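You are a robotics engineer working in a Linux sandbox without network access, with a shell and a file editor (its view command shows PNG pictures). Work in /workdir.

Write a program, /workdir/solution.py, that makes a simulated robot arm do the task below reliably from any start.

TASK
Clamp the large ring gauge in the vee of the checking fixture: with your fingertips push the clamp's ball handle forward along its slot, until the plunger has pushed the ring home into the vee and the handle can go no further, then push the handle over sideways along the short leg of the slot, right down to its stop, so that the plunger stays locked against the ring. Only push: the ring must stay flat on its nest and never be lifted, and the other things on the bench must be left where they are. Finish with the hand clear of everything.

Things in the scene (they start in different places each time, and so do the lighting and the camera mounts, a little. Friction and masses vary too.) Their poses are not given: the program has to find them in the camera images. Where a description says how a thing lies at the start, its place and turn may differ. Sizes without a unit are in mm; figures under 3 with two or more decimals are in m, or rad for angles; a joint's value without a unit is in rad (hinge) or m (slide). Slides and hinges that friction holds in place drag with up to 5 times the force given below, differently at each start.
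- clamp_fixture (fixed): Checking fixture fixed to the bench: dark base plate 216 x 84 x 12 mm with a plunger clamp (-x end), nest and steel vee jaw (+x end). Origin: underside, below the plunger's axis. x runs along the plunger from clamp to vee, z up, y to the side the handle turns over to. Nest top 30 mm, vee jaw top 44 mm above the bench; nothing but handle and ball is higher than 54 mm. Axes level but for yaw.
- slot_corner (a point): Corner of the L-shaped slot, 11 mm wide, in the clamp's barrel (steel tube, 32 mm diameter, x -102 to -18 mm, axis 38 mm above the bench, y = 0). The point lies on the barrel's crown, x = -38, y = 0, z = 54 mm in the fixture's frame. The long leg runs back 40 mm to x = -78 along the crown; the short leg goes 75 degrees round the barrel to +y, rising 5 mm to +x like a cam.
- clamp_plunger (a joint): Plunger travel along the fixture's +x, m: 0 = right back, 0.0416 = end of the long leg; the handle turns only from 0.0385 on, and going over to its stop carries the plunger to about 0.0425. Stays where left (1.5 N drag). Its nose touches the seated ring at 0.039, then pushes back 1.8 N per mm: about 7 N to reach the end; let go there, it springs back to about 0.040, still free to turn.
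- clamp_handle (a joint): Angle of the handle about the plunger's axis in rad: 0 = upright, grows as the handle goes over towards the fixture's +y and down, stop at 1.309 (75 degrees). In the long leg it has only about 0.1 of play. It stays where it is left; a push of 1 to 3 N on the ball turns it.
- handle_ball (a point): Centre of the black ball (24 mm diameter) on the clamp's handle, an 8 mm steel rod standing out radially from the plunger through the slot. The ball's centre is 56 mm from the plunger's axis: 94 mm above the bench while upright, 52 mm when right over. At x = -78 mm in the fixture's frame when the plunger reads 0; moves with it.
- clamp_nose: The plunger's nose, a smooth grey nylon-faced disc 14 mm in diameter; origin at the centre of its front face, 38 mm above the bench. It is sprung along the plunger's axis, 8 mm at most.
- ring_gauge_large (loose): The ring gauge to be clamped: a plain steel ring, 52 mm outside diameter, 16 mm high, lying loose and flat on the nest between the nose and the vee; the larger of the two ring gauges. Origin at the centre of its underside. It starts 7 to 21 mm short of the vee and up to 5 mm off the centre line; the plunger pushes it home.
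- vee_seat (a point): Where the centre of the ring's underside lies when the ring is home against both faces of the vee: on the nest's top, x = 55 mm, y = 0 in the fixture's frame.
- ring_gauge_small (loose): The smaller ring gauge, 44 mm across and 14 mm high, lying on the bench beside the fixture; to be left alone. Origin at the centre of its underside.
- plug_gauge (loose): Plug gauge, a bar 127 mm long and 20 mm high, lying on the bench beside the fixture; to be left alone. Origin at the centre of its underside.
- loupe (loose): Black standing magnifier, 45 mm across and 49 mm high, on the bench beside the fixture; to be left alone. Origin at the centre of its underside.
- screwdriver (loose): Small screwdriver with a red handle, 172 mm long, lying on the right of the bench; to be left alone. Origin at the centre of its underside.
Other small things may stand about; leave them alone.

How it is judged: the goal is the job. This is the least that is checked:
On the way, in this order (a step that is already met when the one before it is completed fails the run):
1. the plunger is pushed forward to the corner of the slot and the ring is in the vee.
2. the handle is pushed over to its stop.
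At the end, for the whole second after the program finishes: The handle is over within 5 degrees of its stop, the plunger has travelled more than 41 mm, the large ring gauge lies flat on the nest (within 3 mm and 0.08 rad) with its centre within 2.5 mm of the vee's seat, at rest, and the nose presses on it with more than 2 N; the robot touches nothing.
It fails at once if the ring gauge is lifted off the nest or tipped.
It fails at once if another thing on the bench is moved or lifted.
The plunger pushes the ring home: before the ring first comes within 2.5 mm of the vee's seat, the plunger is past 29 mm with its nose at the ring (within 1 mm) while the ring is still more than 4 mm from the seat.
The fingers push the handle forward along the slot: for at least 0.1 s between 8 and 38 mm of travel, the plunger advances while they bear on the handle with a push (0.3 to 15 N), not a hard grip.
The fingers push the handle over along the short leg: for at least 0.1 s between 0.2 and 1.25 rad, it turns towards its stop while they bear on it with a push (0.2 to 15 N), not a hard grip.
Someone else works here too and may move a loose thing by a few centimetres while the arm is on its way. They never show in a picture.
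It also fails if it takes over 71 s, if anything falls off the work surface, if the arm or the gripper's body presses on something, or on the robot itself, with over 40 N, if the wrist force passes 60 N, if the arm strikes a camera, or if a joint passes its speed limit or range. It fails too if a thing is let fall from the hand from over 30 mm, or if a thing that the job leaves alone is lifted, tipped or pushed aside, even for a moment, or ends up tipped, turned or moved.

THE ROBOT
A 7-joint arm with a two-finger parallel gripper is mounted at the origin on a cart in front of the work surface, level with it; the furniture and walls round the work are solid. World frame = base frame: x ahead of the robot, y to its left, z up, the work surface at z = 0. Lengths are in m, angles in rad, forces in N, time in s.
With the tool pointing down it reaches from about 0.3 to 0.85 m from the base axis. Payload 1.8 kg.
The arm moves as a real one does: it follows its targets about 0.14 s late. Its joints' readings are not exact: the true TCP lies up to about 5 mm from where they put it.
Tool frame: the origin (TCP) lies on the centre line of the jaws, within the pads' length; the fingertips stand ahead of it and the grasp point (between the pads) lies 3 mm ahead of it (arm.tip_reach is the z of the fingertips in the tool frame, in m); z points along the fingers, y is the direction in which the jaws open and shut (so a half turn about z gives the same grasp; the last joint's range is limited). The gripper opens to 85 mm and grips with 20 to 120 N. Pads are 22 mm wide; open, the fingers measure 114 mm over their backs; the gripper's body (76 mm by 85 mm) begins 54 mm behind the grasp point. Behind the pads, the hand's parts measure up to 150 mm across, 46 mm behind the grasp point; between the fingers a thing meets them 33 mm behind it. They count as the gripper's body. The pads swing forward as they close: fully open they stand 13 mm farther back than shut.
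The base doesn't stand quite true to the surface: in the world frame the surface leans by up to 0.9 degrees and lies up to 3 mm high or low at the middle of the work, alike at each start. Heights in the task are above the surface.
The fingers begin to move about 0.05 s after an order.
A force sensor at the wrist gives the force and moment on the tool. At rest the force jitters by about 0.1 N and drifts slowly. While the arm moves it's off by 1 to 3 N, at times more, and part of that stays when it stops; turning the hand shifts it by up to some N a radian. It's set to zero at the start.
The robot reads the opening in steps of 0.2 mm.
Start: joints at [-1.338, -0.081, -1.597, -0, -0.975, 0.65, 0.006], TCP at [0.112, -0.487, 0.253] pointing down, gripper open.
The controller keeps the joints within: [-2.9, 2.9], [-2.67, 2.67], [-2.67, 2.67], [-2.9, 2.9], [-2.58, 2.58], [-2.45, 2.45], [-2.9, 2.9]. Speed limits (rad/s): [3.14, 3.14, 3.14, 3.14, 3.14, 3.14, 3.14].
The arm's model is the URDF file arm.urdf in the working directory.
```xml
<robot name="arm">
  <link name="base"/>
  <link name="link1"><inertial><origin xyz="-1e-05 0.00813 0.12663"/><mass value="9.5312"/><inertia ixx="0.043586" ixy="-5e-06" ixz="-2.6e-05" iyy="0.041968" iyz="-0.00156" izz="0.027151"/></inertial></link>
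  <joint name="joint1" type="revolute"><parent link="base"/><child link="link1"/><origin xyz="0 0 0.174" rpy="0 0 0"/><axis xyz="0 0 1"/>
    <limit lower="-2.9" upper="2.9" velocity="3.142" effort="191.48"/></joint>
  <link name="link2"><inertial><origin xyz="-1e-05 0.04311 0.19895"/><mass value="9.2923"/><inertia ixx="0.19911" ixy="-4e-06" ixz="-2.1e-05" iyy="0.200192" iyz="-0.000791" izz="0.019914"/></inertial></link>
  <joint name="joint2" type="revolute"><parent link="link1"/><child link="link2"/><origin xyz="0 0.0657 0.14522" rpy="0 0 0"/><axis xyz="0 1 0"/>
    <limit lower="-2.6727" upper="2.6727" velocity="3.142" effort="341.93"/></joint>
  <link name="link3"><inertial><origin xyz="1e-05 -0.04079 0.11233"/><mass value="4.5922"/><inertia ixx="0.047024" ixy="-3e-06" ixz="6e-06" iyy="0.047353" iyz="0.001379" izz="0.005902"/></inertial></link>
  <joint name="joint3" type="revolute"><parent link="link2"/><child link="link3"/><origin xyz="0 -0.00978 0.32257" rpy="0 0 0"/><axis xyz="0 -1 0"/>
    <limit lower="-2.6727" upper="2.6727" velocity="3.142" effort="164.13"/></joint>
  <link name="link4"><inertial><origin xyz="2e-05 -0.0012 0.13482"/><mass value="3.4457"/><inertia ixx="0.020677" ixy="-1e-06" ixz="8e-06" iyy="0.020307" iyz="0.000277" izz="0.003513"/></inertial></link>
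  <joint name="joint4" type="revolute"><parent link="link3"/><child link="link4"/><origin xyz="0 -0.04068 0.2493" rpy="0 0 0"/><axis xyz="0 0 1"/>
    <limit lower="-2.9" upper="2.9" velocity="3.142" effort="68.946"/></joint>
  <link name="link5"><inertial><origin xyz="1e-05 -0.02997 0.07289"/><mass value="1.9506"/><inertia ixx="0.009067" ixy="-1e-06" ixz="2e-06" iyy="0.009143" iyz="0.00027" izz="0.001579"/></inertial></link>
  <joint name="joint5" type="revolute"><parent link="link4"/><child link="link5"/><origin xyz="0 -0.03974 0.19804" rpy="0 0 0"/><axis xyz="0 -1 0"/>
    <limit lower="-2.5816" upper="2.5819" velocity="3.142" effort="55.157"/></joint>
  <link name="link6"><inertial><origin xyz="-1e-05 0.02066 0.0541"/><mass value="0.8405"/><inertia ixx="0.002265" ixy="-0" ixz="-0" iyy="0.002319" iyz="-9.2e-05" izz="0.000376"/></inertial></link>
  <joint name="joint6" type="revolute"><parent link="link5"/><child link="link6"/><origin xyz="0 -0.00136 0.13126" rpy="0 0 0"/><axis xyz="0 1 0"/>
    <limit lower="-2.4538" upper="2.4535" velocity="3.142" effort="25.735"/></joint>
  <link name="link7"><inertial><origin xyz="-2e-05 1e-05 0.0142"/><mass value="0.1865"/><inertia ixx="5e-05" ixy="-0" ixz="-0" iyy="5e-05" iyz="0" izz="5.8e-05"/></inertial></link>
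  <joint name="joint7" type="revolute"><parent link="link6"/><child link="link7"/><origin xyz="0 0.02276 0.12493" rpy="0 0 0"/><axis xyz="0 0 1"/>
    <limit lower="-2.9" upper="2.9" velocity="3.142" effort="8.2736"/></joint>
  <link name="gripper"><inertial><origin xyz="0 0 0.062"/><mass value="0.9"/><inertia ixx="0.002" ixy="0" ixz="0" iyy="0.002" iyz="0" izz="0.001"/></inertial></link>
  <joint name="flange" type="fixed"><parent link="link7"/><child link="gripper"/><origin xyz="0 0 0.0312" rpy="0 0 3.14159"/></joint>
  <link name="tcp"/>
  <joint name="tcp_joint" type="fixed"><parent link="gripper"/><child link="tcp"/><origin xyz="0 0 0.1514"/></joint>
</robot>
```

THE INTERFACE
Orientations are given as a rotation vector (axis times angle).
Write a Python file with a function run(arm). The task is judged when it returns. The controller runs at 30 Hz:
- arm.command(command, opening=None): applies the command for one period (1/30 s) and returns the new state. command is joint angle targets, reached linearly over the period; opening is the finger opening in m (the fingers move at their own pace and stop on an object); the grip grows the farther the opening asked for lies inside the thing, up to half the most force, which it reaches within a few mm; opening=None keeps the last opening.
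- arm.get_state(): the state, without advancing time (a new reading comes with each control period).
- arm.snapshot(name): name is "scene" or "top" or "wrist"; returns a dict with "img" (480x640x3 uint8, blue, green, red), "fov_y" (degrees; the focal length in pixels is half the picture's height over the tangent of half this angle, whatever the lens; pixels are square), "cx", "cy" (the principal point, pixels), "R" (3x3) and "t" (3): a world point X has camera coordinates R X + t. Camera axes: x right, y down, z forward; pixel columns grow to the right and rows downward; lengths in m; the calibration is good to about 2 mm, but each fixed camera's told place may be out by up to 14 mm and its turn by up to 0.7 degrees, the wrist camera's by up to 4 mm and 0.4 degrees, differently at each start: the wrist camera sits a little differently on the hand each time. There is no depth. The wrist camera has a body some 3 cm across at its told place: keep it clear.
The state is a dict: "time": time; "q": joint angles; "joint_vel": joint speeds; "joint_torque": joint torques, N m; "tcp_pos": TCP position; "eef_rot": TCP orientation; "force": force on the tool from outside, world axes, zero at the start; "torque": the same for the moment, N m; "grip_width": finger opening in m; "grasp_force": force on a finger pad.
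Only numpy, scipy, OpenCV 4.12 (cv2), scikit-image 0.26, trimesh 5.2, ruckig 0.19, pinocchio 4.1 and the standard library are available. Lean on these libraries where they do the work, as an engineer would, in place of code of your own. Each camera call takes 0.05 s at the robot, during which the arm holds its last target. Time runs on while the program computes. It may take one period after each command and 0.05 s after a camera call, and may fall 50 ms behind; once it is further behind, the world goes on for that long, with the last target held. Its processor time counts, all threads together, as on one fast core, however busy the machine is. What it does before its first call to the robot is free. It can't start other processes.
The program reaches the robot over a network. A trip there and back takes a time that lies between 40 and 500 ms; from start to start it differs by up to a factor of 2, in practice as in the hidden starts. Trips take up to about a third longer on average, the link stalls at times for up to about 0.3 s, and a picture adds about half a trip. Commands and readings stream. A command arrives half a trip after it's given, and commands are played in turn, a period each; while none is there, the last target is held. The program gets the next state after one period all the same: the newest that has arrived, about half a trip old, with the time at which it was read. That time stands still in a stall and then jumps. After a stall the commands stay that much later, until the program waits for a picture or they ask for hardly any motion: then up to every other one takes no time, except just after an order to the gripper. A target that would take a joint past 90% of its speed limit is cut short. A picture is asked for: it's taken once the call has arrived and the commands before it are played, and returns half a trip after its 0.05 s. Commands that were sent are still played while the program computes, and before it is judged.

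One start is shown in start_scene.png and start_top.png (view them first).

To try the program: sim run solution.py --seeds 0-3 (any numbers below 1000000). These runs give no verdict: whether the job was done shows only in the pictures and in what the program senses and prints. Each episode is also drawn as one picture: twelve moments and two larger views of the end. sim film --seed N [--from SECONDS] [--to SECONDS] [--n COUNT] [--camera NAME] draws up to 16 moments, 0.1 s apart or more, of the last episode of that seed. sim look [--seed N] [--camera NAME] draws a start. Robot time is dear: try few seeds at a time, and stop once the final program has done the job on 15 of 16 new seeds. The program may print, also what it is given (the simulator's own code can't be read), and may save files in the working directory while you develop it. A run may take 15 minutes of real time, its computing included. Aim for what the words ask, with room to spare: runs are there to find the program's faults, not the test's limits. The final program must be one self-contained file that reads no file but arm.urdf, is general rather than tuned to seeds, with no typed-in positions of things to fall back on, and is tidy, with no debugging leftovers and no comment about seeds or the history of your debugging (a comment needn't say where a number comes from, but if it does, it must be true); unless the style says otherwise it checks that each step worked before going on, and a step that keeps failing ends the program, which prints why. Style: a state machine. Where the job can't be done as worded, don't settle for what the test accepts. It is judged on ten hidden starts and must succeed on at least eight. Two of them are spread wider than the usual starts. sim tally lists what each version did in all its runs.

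View /workdir/start_scene.png

View /workdir/start_top.png

```bash
cd /workdir; ls -la; sim --help; sim run --help; sim look --help; sim film --help; nproc; python -V
```

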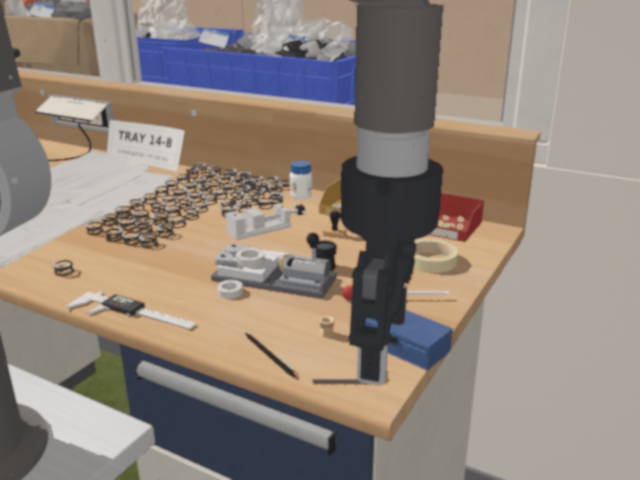

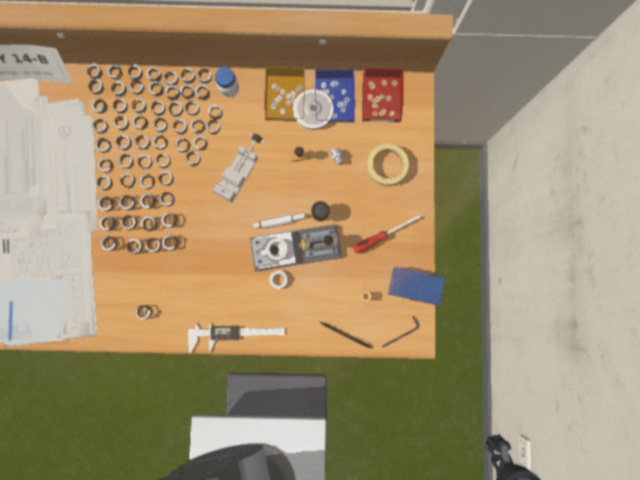

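```text
total 736
drwxr-xr-x  3 agent agent   4096 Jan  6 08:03 .
drwxr-xr-x 23 root  root    4096 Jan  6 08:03 ..
-rw-r--r--  1 agent agent   3495 Jan  1  1970 arm.urdf
drwxr-xr-x  2 agent agent   4096 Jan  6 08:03 pics
-rw-r--r--  1 agent agent 292702 Jan  1  1970 start_scene.png
-rw-r--r--  1 agent agent 441043 Jan  1  1970 start_top.png
usage: sim [-h] {run,look,film,tally} ...

positional arguments:
  {run,look,film,tally}

options:
  -h, --help            show this help message and exit
usage: sim run [-h] [--seeds SEEDS] [--film] program

positional arguments:
  program

options:
  -h, --help     show this help message and exit
  --seeds SEEDS
  --film
usage: sim look [-h] [--seed SEED] [--camera CAMERA]

options:
  -h, --help       show this help message and exit
  --seed SEED
  --camera CAMERA
usage: sim film [-h] [--seed SEED] [--from START] [--to STOP] [--n N]
                [--camera CAMERA]

options:
  -h, --help       show this help message and exit
  --seed SEED
  --from START
  --to STOP
  --n N
  --camera CAMERA
4
Python 3.13.15
```

```bash
cd /workdir; for s in 0 1 2 3 4 5 6 7; do sim look --seed $s --camera top; done; sim look --seed 0 --camera wrist; sim look --seed 0; ls pics; sim tally
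```

```text
picture: /workdir/pics/look_1.png
picture: /workdir/pics/look_2.png
picture: /workdir/pics/look_3.png
picture: /workdir/pics/look_4.png
picture: /workdir/pics/look_5.png
picture: /workdir/pics/look_6.png
picture: /workdir/pics/look_7.png
picture: /workdir/pics/look_8.png
picture: /workdir/pics/look_9.png
picture: /workdir/pics/look_10.png
look_1.png
look_10.png
look_2.png
look_3.png
look_4.png
look_5.png
look_6.png
look_7.png
look_8.png
look_9.png
no runs yet
```

```bash
cd /workdir; python -c "
import cv2,numpy as np
I=[cv2.imread(f'pics/look_{i}.png') for i in range(1,11)]
print([i.shape for i in I])
c=[cv2.resize(i[120:360,160:480],None,fx=1.5,fy=1.5,interpolation=cv2.INTER_CUBIC) for i in I[:8]]
c.append(cv2.resize(I[8],(480,360)))
cv2.imwrite('m.png',np.vstack([np.hstack(c[i*3:i*3+3]) for i in range(3)]))"
```

View /workdir/m.png

```text
[(480, 640, 3), (480, 640, 3), (480, 640, 3), (480, 640, 3), (480, 640, 3), (480, 640, 3), (480, 640, 3), (480, 640, 3), (480, 640, 3), (480, 640, 3)]
```

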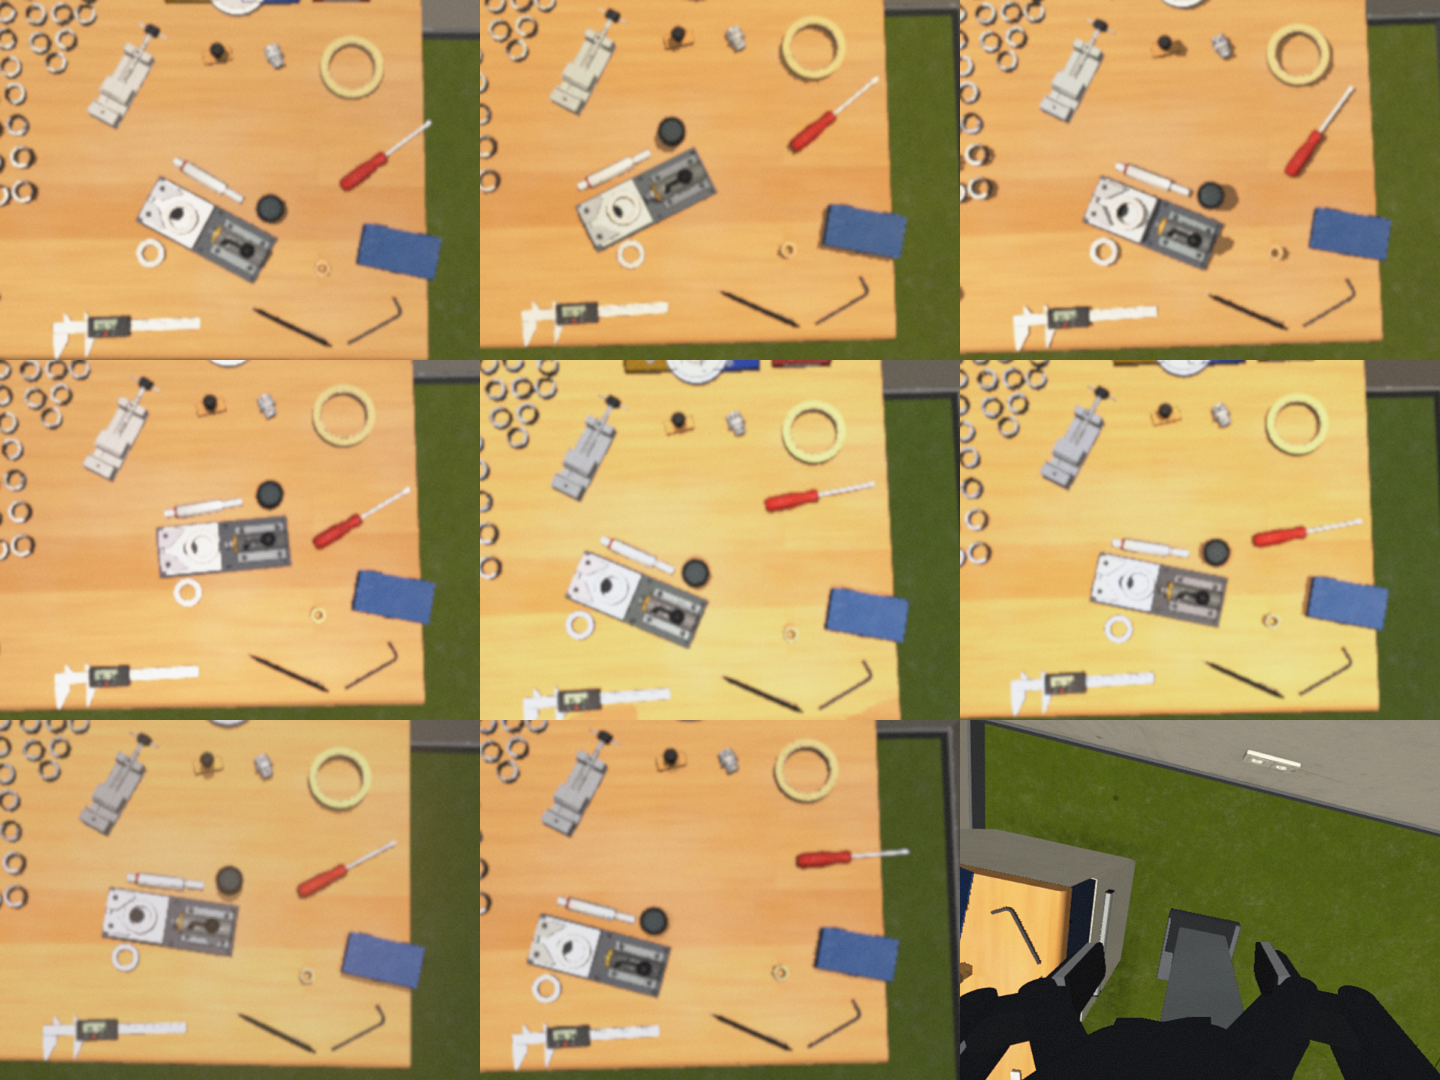

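```bash
cd /workdir; mkdir -p d; cat > probe.py <<'E'
import numpy as np, pickle
def run(arm):
    np.set_printoptions(precision=4,suppress=True)
    s=arm.get_state(); print(s, arm.tip_reach, [a for a in dir(arm) if a[0]!='_'])
    o={'s':s}
    for n in ['top','scene','wrist']:
        p=arm.snapshot(n); o[n]=p
        print(n,{k:v for k,v in p.items() if k!='img'}, -p['R'].T@p['t'], arm.get_state()['time'])
    pickle.dump(o,open('d/probe.pkl','wb'))
E
sim run probe.py --seeds 0
```

```text
seed 0: ran (2.23 s)
  peaks (forces smoothed over 0.04 s; joint_speed as a share of its limit): {'wrist_N': 0.12, 'joint_speed': 0.0}
  printed:
    {'time': 0.0, 'q': array([-1.3378, -0.0756, -1.5973,  0.0013, -0.9775,  0.6505,  0.0062]), 'joint_vel': array([-0.0011, -0.0007, -0.0003,  0.0008, -0.0006,  0.0038,  0.0002]), 'joint_torque': array([ -0.2554, -33.7703,  46.9419,  -1.7771,   2.2731,  -0.0118,
             0.0424]), 'tcp_pos': array([ 0.1127, -0.4857,  0.2502]), 'eef_rot': array([-2.4539,  1.952 ,  0.0086]), 'force': array([0., 0., 0.]), 'torque': array([-0.0037, -0.0024, -0.0056]), 'grasp_force': 0.0, 'grip_width': 0.085376} 0.022 ['IKError', 'command', 'get_state', 'snapshot', 'tip_reach']
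    top {'fov_y': 45.638538938420325, 'cx': 317.4676570765086, 'cy': 233.2312228515408, 'R': array([[-0.003 , -1.    , -0.0065],
           [-0.9925,  0.0038, -0.1218],
           [ 0.1218,  0.0061, -0.9925]]), 't': array([-0.1114,  0.6036,  1.3304])} [ 0.4367 -0.1218  1.3932] 0.2333
    scene {'fov_y': 40.955223796852565, 'cx': 315.0558509883544, 'cy': 236.20129045452344, 'R': array([[ 0.4961, -0.8673, -0.0417],
           [-0.358 , -0.1606, -0.9198],
           [ 0.7911,  0.4712, -0.3901]]), 't': array([-0.4092,  0.2592,  0.775 ])} [-0.3173 -0.6785  0.5237] 0.5333
    wrist {'fov_y': 71.78812078931567, 'cx': 323.14167156950236, 'cy': 238.2946414994356, 'R': array([[-0.9742, -0.2256, -0.0013],
           [-0.2174,  0.9372,  0.2727],
           [-0.0603,  0.266 , -0.9621]]), 't': array([-0.0144,  0.4445,  0.5114])} [ 0.1134 -0.5559  0.3708] 0.85
1 run
```

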